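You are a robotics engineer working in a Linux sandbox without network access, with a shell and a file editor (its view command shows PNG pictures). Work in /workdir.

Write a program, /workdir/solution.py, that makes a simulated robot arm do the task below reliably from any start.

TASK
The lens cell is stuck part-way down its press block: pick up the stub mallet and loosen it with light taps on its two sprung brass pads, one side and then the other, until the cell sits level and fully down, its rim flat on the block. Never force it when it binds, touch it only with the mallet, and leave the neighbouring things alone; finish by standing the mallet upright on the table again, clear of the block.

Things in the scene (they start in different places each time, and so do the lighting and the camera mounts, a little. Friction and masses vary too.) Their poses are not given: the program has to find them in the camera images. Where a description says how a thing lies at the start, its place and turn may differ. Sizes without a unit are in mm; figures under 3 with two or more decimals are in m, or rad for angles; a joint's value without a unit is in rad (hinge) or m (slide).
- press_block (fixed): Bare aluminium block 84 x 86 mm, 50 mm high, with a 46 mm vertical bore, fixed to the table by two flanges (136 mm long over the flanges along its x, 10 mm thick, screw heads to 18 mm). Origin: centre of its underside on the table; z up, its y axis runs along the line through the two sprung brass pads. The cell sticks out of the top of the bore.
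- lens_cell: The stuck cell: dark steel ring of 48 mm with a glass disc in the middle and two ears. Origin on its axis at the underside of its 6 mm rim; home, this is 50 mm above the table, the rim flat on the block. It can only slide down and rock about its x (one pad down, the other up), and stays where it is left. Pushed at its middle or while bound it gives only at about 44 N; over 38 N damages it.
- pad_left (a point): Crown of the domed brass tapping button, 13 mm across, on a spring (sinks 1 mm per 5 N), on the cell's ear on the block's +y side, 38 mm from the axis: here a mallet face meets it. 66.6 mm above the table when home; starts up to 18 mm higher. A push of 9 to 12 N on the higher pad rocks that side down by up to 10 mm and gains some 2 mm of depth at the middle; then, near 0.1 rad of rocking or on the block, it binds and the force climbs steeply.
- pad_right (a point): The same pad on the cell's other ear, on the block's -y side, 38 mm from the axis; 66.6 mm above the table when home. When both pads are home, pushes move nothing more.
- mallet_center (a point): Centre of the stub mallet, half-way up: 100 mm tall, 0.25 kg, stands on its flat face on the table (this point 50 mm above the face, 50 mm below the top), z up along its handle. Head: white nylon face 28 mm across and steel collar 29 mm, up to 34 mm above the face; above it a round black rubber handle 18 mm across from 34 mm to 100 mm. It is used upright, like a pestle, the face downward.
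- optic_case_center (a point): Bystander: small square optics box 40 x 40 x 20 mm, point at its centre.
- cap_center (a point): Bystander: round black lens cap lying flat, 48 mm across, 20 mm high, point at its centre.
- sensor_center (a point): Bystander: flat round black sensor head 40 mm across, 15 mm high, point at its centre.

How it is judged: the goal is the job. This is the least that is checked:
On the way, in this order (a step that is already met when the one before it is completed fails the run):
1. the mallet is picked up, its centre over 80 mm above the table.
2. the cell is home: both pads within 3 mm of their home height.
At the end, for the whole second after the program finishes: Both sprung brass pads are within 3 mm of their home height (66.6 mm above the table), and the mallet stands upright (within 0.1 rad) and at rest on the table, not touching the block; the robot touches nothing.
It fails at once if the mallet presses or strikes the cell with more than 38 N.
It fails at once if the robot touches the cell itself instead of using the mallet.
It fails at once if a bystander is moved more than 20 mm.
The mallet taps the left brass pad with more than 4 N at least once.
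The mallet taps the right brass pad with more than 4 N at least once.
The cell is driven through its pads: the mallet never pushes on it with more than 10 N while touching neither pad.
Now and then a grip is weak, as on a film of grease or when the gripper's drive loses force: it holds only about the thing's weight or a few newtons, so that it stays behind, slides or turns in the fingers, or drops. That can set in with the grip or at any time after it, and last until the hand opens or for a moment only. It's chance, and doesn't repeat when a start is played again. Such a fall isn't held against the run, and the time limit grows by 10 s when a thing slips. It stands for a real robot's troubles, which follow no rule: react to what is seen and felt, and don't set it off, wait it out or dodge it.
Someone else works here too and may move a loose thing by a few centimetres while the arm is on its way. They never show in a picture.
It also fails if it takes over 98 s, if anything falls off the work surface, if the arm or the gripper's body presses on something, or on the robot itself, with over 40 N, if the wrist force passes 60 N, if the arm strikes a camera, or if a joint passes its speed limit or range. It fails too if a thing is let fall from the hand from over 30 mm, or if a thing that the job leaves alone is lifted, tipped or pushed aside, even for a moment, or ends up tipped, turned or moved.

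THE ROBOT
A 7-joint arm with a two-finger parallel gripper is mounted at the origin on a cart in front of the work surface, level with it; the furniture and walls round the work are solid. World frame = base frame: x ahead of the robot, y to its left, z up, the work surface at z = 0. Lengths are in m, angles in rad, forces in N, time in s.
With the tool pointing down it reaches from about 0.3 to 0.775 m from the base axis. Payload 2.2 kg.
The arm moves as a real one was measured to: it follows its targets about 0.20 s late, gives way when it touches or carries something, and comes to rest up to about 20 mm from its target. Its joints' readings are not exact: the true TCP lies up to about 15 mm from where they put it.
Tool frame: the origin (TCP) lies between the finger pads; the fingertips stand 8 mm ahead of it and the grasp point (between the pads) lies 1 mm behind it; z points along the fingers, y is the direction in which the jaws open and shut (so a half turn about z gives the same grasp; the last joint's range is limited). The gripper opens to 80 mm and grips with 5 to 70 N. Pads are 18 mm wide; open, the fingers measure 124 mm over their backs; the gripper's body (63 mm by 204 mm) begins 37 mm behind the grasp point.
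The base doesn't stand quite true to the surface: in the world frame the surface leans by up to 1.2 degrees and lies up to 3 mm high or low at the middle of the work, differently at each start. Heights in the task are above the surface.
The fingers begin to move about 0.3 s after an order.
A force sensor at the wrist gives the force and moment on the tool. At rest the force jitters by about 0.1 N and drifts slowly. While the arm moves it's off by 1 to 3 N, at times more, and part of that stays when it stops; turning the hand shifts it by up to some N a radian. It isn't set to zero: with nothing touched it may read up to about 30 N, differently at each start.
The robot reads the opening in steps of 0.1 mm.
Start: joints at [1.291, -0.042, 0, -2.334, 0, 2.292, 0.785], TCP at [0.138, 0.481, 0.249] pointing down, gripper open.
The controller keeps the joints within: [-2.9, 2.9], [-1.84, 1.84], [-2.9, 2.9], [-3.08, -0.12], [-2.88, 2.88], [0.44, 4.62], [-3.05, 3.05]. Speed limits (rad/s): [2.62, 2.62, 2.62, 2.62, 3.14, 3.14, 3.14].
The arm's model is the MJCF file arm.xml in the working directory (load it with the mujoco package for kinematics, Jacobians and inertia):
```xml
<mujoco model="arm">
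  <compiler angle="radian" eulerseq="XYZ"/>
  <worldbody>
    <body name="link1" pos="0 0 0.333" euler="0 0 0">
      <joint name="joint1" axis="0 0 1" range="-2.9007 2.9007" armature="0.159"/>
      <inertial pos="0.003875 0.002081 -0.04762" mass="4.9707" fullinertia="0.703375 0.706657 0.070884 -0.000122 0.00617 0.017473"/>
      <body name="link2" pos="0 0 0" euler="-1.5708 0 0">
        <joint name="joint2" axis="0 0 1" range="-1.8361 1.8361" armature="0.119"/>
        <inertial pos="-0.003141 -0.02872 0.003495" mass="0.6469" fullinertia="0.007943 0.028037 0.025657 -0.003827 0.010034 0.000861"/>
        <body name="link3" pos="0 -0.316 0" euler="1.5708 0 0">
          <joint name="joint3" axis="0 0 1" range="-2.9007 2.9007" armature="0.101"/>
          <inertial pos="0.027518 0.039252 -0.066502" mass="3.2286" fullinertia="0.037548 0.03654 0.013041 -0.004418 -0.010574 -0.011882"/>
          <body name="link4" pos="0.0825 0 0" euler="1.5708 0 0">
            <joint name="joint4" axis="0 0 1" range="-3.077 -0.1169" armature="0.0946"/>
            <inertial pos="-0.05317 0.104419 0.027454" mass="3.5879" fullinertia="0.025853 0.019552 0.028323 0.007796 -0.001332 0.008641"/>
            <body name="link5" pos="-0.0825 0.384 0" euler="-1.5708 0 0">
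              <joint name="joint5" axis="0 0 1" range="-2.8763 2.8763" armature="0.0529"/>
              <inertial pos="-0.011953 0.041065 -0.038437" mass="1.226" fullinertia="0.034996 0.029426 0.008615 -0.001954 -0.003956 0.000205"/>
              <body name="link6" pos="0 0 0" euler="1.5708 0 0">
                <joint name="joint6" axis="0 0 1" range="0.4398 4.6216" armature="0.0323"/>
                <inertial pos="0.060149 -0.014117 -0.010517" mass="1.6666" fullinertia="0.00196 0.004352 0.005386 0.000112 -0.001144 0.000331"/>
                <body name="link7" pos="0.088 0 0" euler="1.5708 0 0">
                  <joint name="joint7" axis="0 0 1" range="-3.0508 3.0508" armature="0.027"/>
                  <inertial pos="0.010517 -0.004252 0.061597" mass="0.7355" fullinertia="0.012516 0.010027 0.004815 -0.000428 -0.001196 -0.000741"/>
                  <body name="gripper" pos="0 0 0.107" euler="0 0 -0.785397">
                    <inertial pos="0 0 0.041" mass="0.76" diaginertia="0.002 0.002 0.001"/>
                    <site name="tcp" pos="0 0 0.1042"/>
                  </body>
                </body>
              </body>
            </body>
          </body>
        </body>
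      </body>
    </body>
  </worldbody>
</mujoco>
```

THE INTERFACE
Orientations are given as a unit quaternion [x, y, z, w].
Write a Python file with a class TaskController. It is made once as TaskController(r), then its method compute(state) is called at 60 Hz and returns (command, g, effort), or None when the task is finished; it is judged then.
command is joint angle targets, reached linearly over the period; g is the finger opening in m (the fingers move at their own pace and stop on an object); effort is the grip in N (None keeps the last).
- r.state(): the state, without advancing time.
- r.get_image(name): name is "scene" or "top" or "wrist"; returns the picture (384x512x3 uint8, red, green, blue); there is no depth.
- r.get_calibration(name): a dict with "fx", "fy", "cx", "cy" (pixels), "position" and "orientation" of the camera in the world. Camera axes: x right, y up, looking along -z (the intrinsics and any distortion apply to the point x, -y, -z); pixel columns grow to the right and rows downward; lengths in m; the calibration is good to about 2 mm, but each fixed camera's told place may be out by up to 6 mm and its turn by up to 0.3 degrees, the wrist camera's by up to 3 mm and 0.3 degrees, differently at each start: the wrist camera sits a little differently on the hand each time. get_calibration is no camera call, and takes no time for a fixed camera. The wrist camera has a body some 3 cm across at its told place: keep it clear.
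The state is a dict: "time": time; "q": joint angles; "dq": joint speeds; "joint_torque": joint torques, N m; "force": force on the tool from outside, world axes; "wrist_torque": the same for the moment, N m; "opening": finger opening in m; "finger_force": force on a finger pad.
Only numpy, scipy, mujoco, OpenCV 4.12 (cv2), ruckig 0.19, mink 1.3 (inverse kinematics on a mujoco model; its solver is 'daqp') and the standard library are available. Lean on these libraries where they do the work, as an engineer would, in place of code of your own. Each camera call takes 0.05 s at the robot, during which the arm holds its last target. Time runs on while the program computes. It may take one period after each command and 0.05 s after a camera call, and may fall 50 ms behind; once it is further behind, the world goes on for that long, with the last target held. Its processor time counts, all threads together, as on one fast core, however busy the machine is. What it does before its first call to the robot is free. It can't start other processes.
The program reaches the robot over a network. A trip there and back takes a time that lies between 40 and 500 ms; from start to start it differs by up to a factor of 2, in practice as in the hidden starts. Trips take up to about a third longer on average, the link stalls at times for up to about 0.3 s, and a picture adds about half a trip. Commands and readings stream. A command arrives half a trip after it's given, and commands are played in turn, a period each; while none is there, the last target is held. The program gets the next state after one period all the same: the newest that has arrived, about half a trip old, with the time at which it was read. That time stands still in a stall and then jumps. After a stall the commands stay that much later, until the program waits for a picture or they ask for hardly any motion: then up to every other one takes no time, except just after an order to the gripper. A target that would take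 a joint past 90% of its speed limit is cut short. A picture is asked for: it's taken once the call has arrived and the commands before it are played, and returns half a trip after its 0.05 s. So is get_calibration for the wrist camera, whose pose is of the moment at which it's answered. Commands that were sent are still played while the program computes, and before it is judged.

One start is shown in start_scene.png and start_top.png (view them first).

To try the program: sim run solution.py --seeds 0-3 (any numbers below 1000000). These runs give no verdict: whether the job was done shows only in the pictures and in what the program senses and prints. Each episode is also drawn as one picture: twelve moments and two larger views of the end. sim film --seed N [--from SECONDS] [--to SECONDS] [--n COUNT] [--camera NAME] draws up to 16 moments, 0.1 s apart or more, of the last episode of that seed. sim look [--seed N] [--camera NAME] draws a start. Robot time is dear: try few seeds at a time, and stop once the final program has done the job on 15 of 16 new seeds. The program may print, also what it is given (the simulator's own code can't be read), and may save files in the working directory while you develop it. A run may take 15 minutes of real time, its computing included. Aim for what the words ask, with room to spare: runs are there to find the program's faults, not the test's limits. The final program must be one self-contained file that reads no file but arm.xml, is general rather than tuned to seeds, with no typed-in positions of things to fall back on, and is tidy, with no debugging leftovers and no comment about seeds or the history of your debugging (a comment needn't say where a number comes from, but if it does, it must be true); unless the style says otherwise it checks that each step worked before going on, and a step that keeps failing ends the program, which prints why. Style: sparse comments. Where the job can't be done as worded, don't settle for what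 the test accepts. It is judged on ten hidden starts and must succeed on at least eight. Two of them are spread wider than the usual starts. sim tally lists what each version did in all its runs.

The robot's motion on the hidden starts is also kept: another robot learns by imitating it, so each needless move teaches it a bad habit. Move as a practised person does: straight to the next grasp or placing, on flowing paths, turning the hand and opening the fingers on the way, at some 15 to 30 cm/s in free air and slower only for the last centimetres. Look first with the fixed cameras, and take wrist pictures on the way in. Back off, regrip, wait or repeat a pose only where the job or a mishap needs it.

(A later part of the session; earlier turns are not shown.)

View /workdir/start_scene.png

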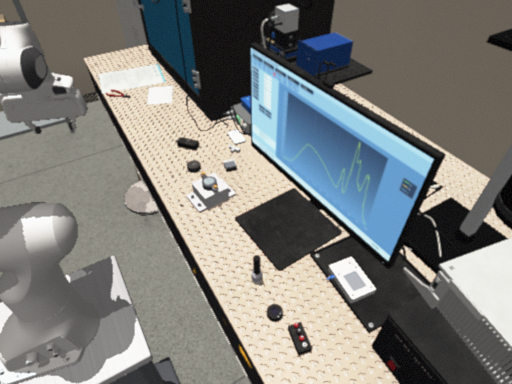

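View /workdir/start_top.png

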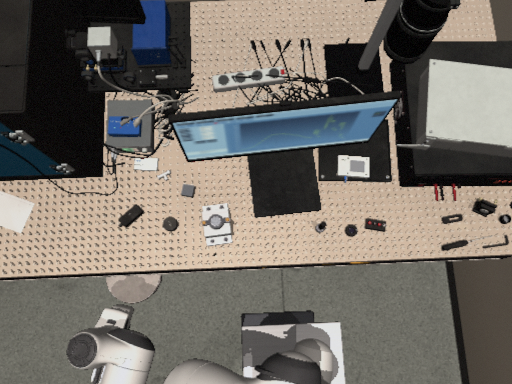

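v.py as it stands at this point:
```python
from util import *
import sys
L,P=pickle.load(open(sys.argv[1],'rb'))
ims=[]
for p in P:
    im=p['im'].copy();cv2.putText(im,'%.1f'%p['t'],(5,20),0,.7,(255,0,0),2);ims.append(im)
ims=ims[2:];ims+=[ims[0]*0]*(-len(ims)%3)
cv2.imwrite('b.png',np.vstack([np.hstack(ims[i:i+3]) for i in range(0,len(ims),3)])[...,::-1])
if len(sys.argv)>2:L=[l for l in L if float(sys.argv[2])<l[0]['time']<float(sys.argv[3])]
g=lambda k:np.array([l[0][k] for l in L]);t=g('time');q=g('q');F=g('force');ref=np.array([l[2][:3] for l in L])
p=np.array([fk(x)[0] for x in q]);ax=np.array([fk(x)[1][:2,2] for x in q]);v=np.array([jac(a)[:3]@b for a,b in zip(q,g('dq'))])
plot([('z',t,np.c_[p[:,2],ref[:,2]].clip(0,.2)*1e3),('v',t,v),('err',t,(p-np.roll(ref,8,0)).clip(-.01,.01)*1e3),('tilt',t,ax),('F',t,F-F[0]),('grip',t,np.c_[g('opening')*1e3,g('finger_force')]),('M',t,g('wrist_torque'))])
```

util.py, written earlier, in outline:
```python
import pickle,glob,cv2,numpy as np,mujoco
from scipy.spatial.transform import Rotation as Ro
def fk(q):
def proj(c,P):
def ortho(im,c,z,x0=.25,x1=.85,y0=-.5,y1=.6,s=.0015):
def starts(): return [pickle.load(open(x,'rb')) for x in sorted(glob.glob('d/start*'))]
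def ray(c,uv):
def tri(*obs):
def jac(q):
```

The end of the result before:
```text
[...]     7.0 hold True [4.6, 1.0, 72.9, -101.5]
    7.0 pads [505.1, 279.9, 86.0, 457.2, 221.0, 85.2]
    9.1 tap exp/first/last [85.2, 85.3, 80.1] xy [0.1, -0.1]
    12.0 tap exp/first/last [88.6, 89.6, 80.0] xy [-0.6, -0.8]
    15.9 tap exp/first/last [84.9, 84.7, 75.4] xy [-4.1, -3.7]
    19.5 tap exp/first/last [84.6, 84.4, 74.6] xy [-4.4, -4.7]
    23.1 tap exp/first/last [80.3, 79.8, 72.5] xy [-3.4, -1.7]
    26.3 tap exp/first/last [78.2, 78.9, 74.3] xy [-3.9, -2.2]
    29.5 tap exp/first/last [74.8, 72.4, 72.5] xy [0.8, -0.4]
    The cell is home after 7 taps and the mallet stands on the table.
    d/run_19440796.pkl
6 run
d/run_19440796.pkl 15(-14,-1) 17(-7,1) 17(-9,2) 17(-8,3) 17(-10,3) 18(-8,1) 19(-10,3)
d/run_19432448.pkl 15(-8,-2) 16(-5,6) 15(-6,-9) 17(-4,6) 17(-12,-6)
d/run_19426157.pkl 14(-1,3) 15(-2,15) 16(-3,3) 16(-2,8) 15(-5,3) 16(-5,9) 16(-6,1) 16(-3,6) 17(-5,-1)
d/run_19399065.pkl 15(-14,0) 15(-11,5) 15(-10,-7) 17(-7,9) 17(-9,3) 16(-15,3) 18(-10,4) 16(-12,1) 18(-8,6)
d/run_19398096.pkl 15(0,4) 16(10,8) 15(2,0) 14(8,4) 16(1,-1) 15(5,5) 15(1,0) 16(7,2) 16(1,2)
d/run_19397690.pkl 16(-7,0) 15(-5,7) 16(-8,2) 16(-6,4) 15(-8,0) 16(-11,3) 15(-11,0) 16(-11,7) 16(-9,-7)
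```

```bash
cd /workdir; python v.py d/run_19426157.pkl 9 26; cp a.png c.png; cp b.png e.png; python v.py d/run_19432448.pkl 7 28; ls pics
```

View /workdir/a.png

View /workdir/c.png

View /workdir/e.png

View /workdir/pics/film_28_6.png

```text
film_19_2.png
film_20_2.png
film_22_0.png
film_22_1.png
film_28_2.png
film_28_3.png
film_28_4.png
film_28_5.png
film_28_6.png
film_28_7.png
look_1.png
look_2.png
look_3.png
```

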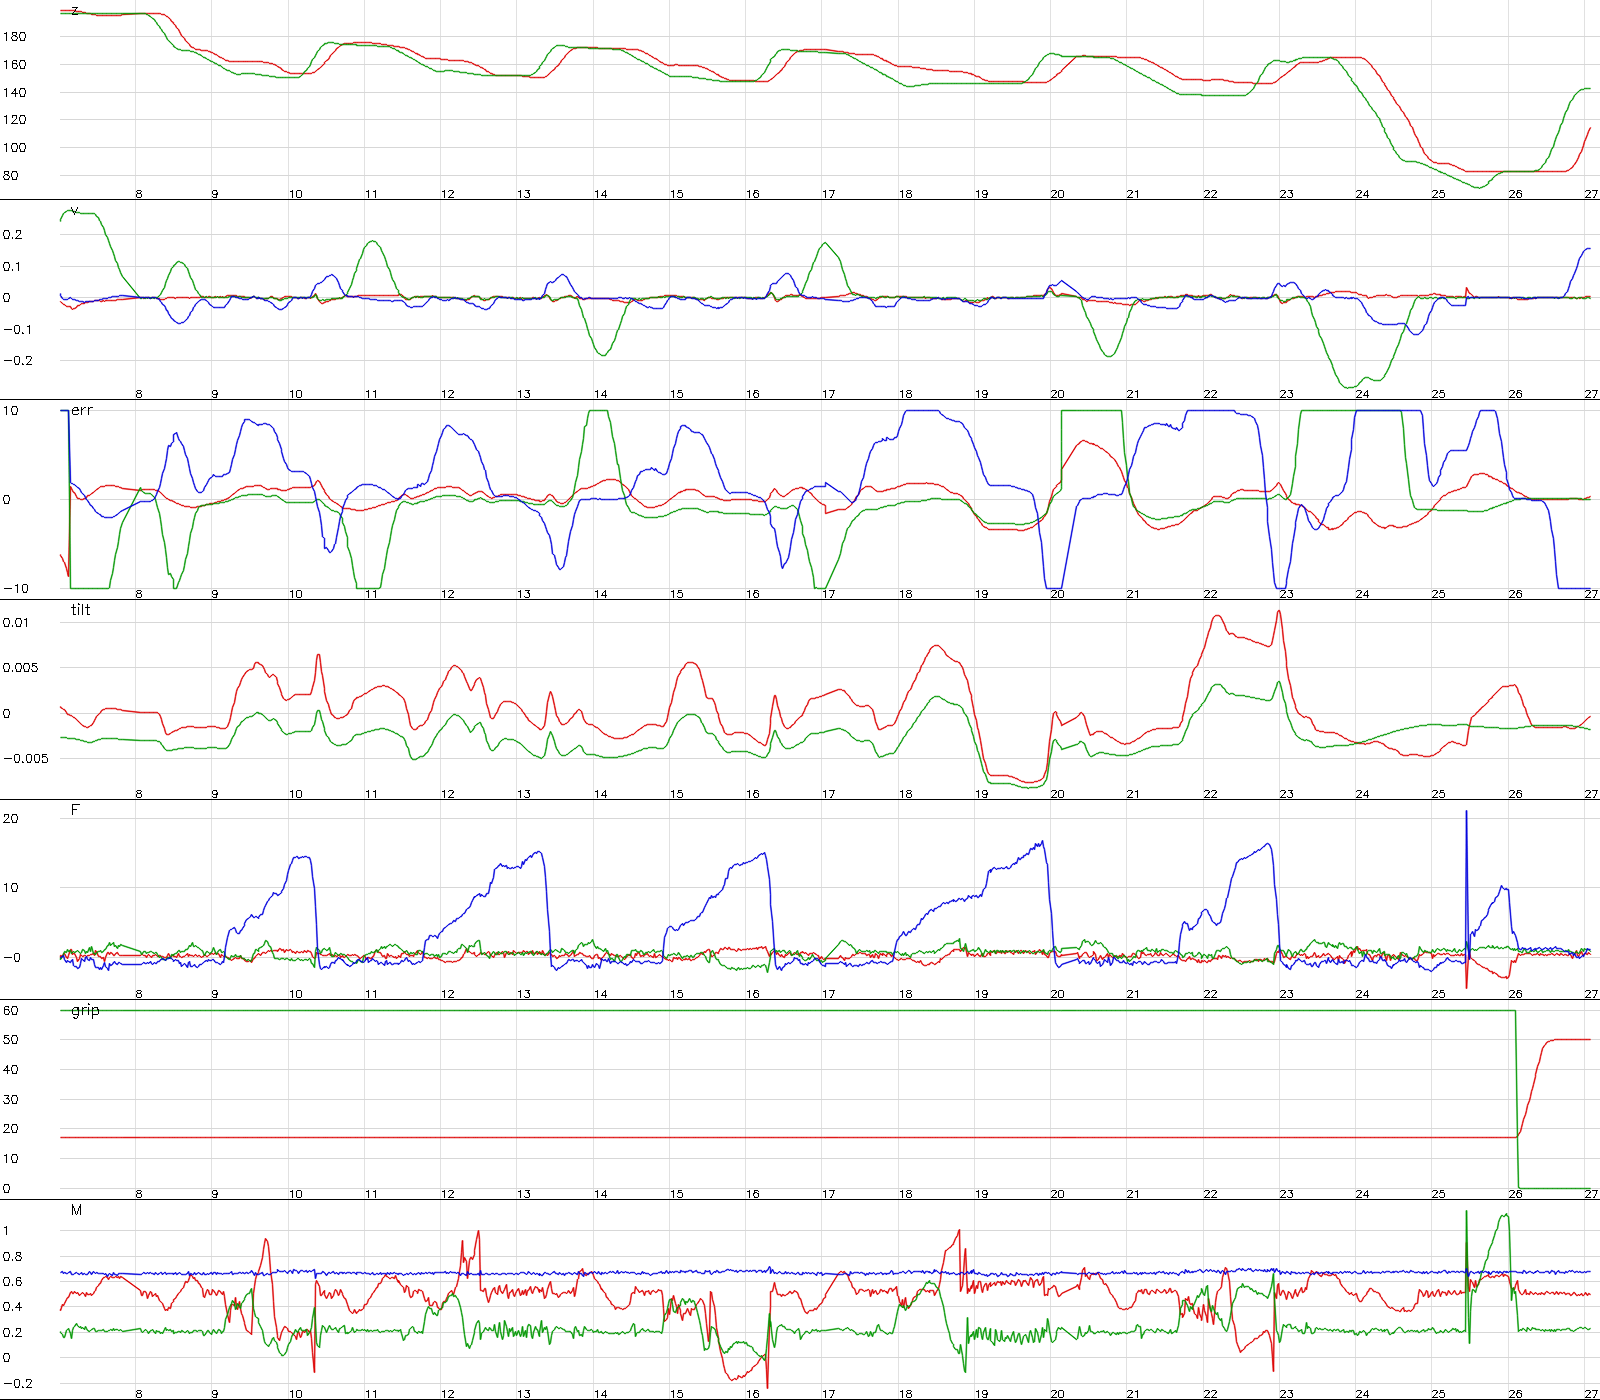

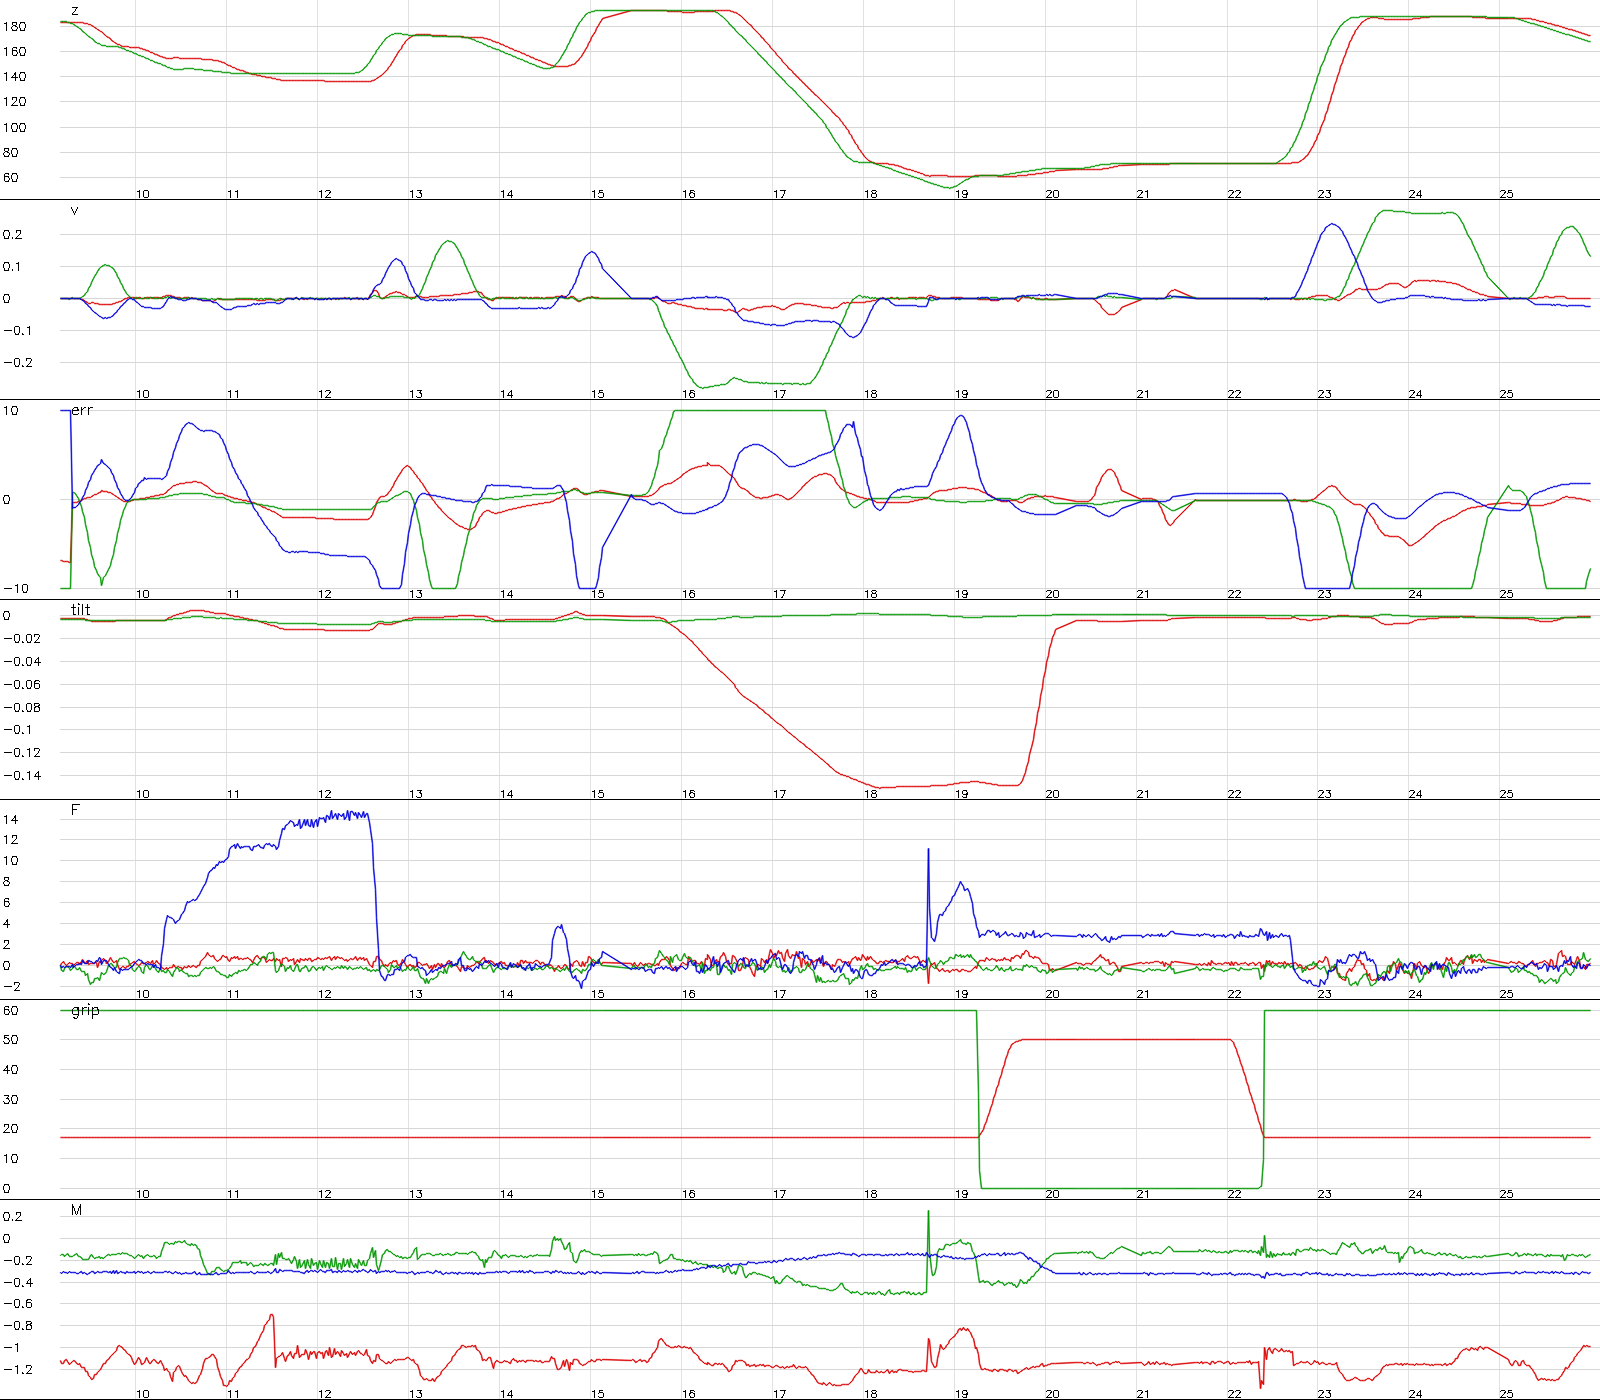

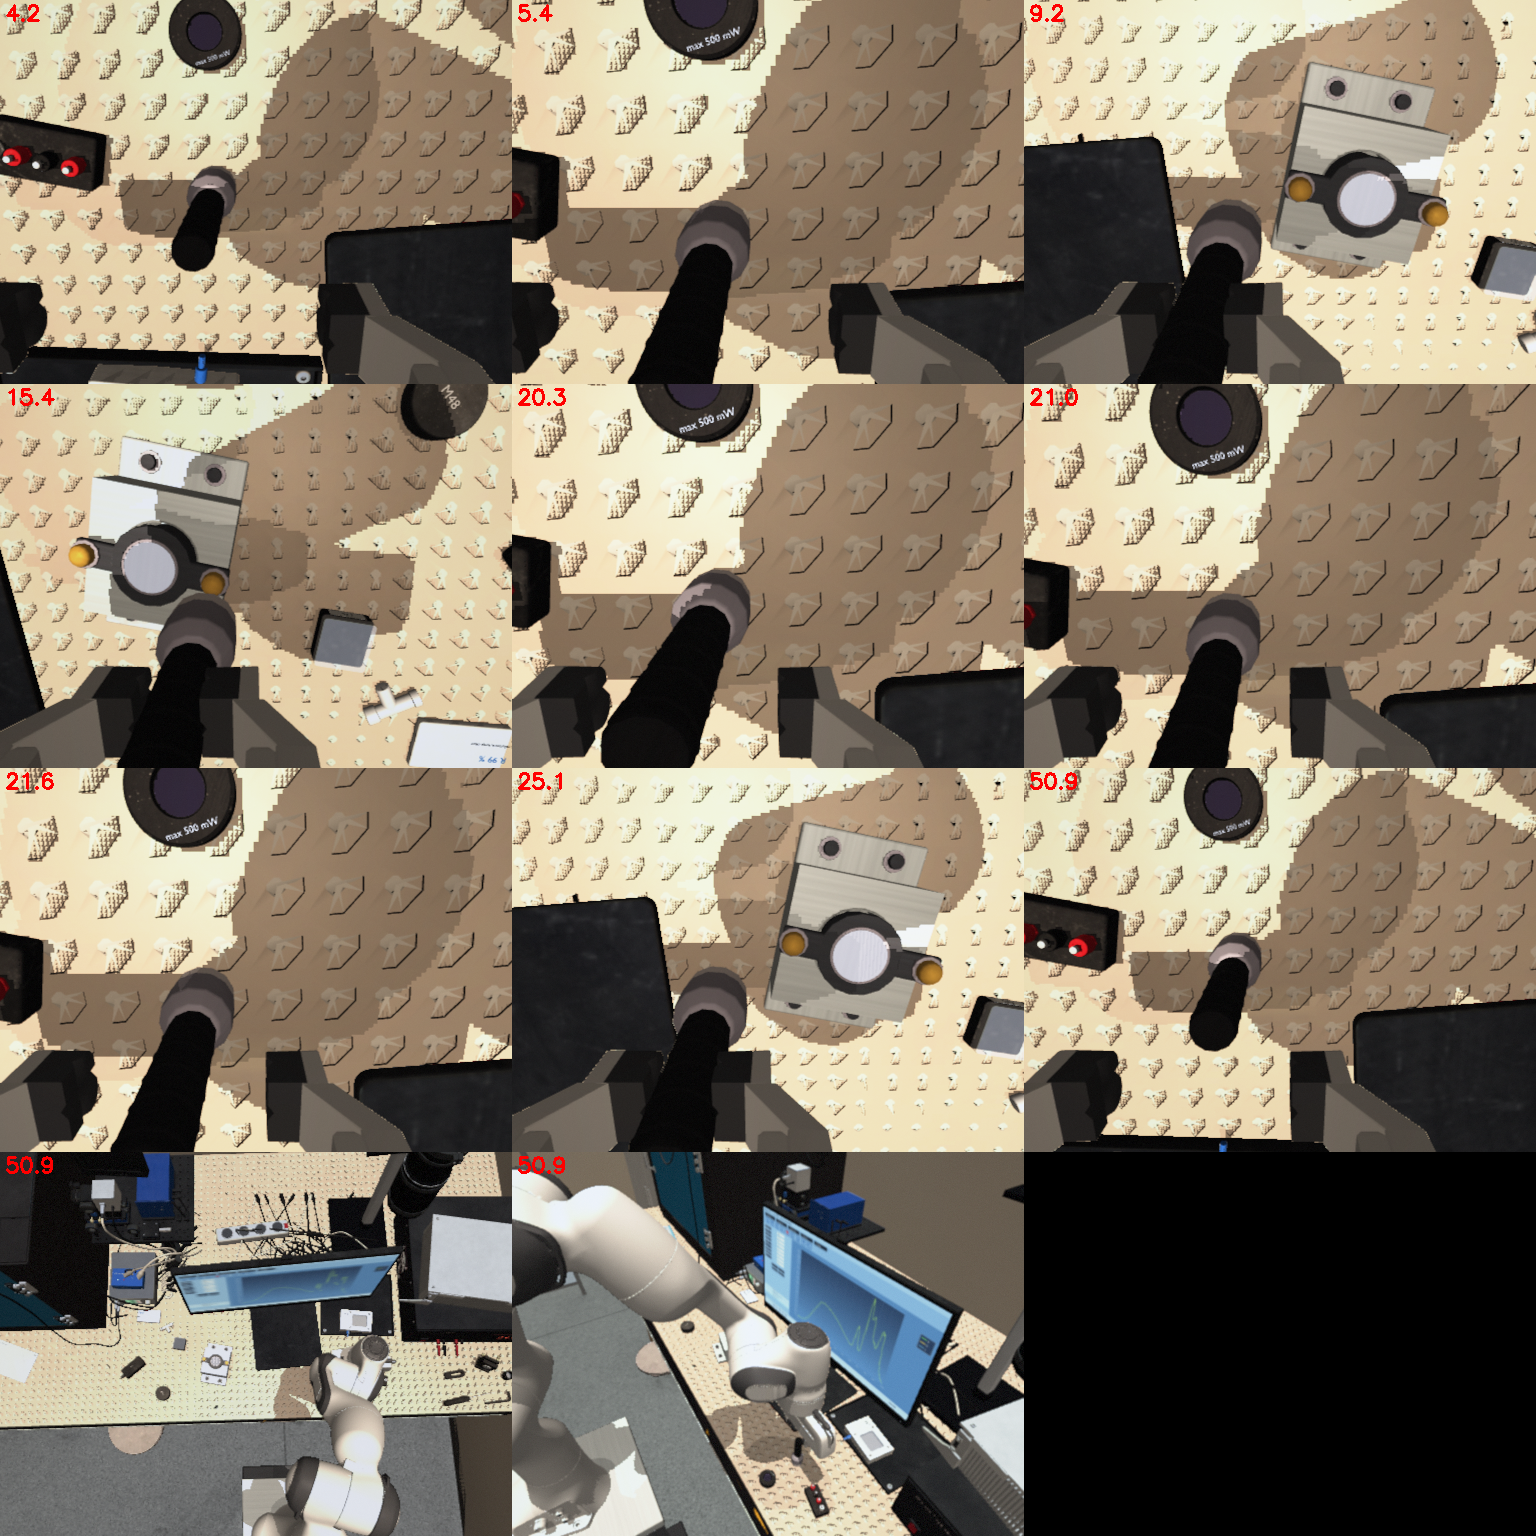

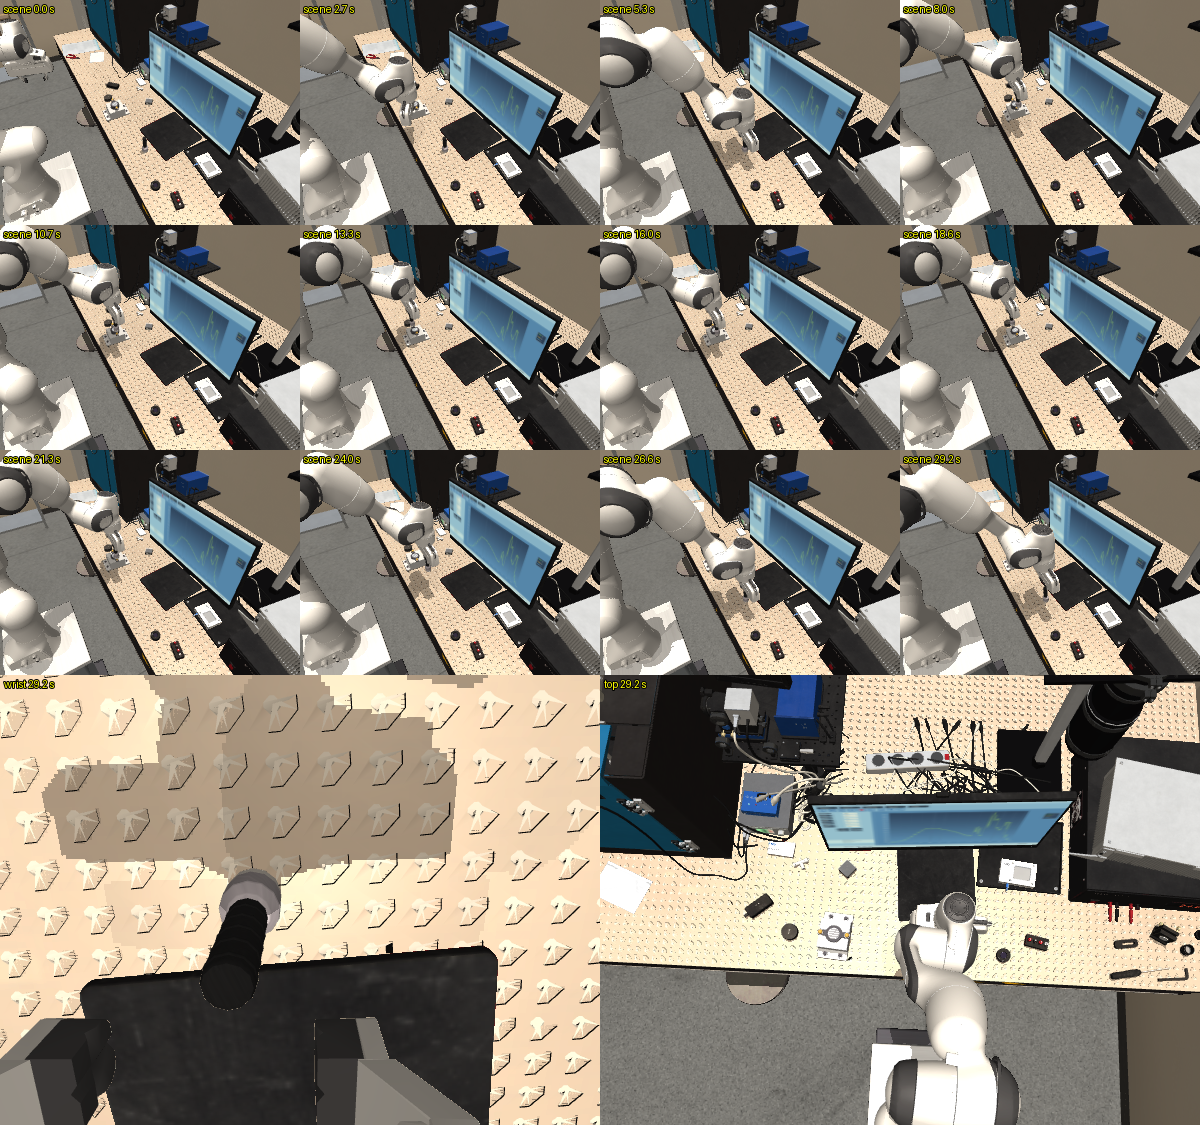

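```bash
cd /workdir; sim film --seed 6 --from 17 --to 23.9 --n 4 --camera wrist; sim film --seed 6 --from 23.5 --to 23.9 --n 4 --camera wrist; ls -t pics | head -2; python - <<'E'
from util import *
for fn in sorted(glob.glob('d/run*')):
    L,P=pickle.load(open(fn,'rb'));g=lambda k:np.array([l[0][k] for l in L]);z=np.array([fk(x)[0][2] for x in g('q')]);c=(g('finger_force')>1).astype(int)
    print(fn,z[np.where(np.diff(c))[0]]*1e3,np.unique(g('finger_force').round()))
E
python -c "
import cv2,glob,os
f=sorted(glob.glob('/workdir/pics/*'),key=os.path.getmtime)[-2:]
import numpy as np
cv2.imwrite('/workdir/a.png',np.vstack([cv2.imread(x) for x in f]))"
```

View /workdir/a.png

```text
picture: /workdir/pics/part_0_6.png
picture: /workdir/pics/part_1_6.png
part_1_6.png
part_0_6.png
d/run_19105623.pkl [80.8455 80.8271] [ 0.  6. 32. 51. 60.]
d/run_19109320.pkl [78.766  78.8087] [ 0.  5.  6. 32. 60.]
d/run_19397690.pkl [71.9388 79.5288] [ 0. 15. 16. 17. 18. 22. 34. 51. 60.]
d/run_19398096.pkl [78.2928 78.3132] [ 0.  6. 51. 60.]
d/run_19399065.pkl [73.102  73.1611] [ 0.  1. 17. 51. 60.]
d/run_19426157.pkl [70.1247 61.1509 71.3443 71.3508] [ 0.  5.  6. 10. 32. 60.]
d/run_19432448.pkl [82.6142 82.5995] [ 0. 17. 51. 60.]
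d/run_19440796.pkl [75.2635 75.2991] [ 0.  6. 32. 51. 59. 60.]
```

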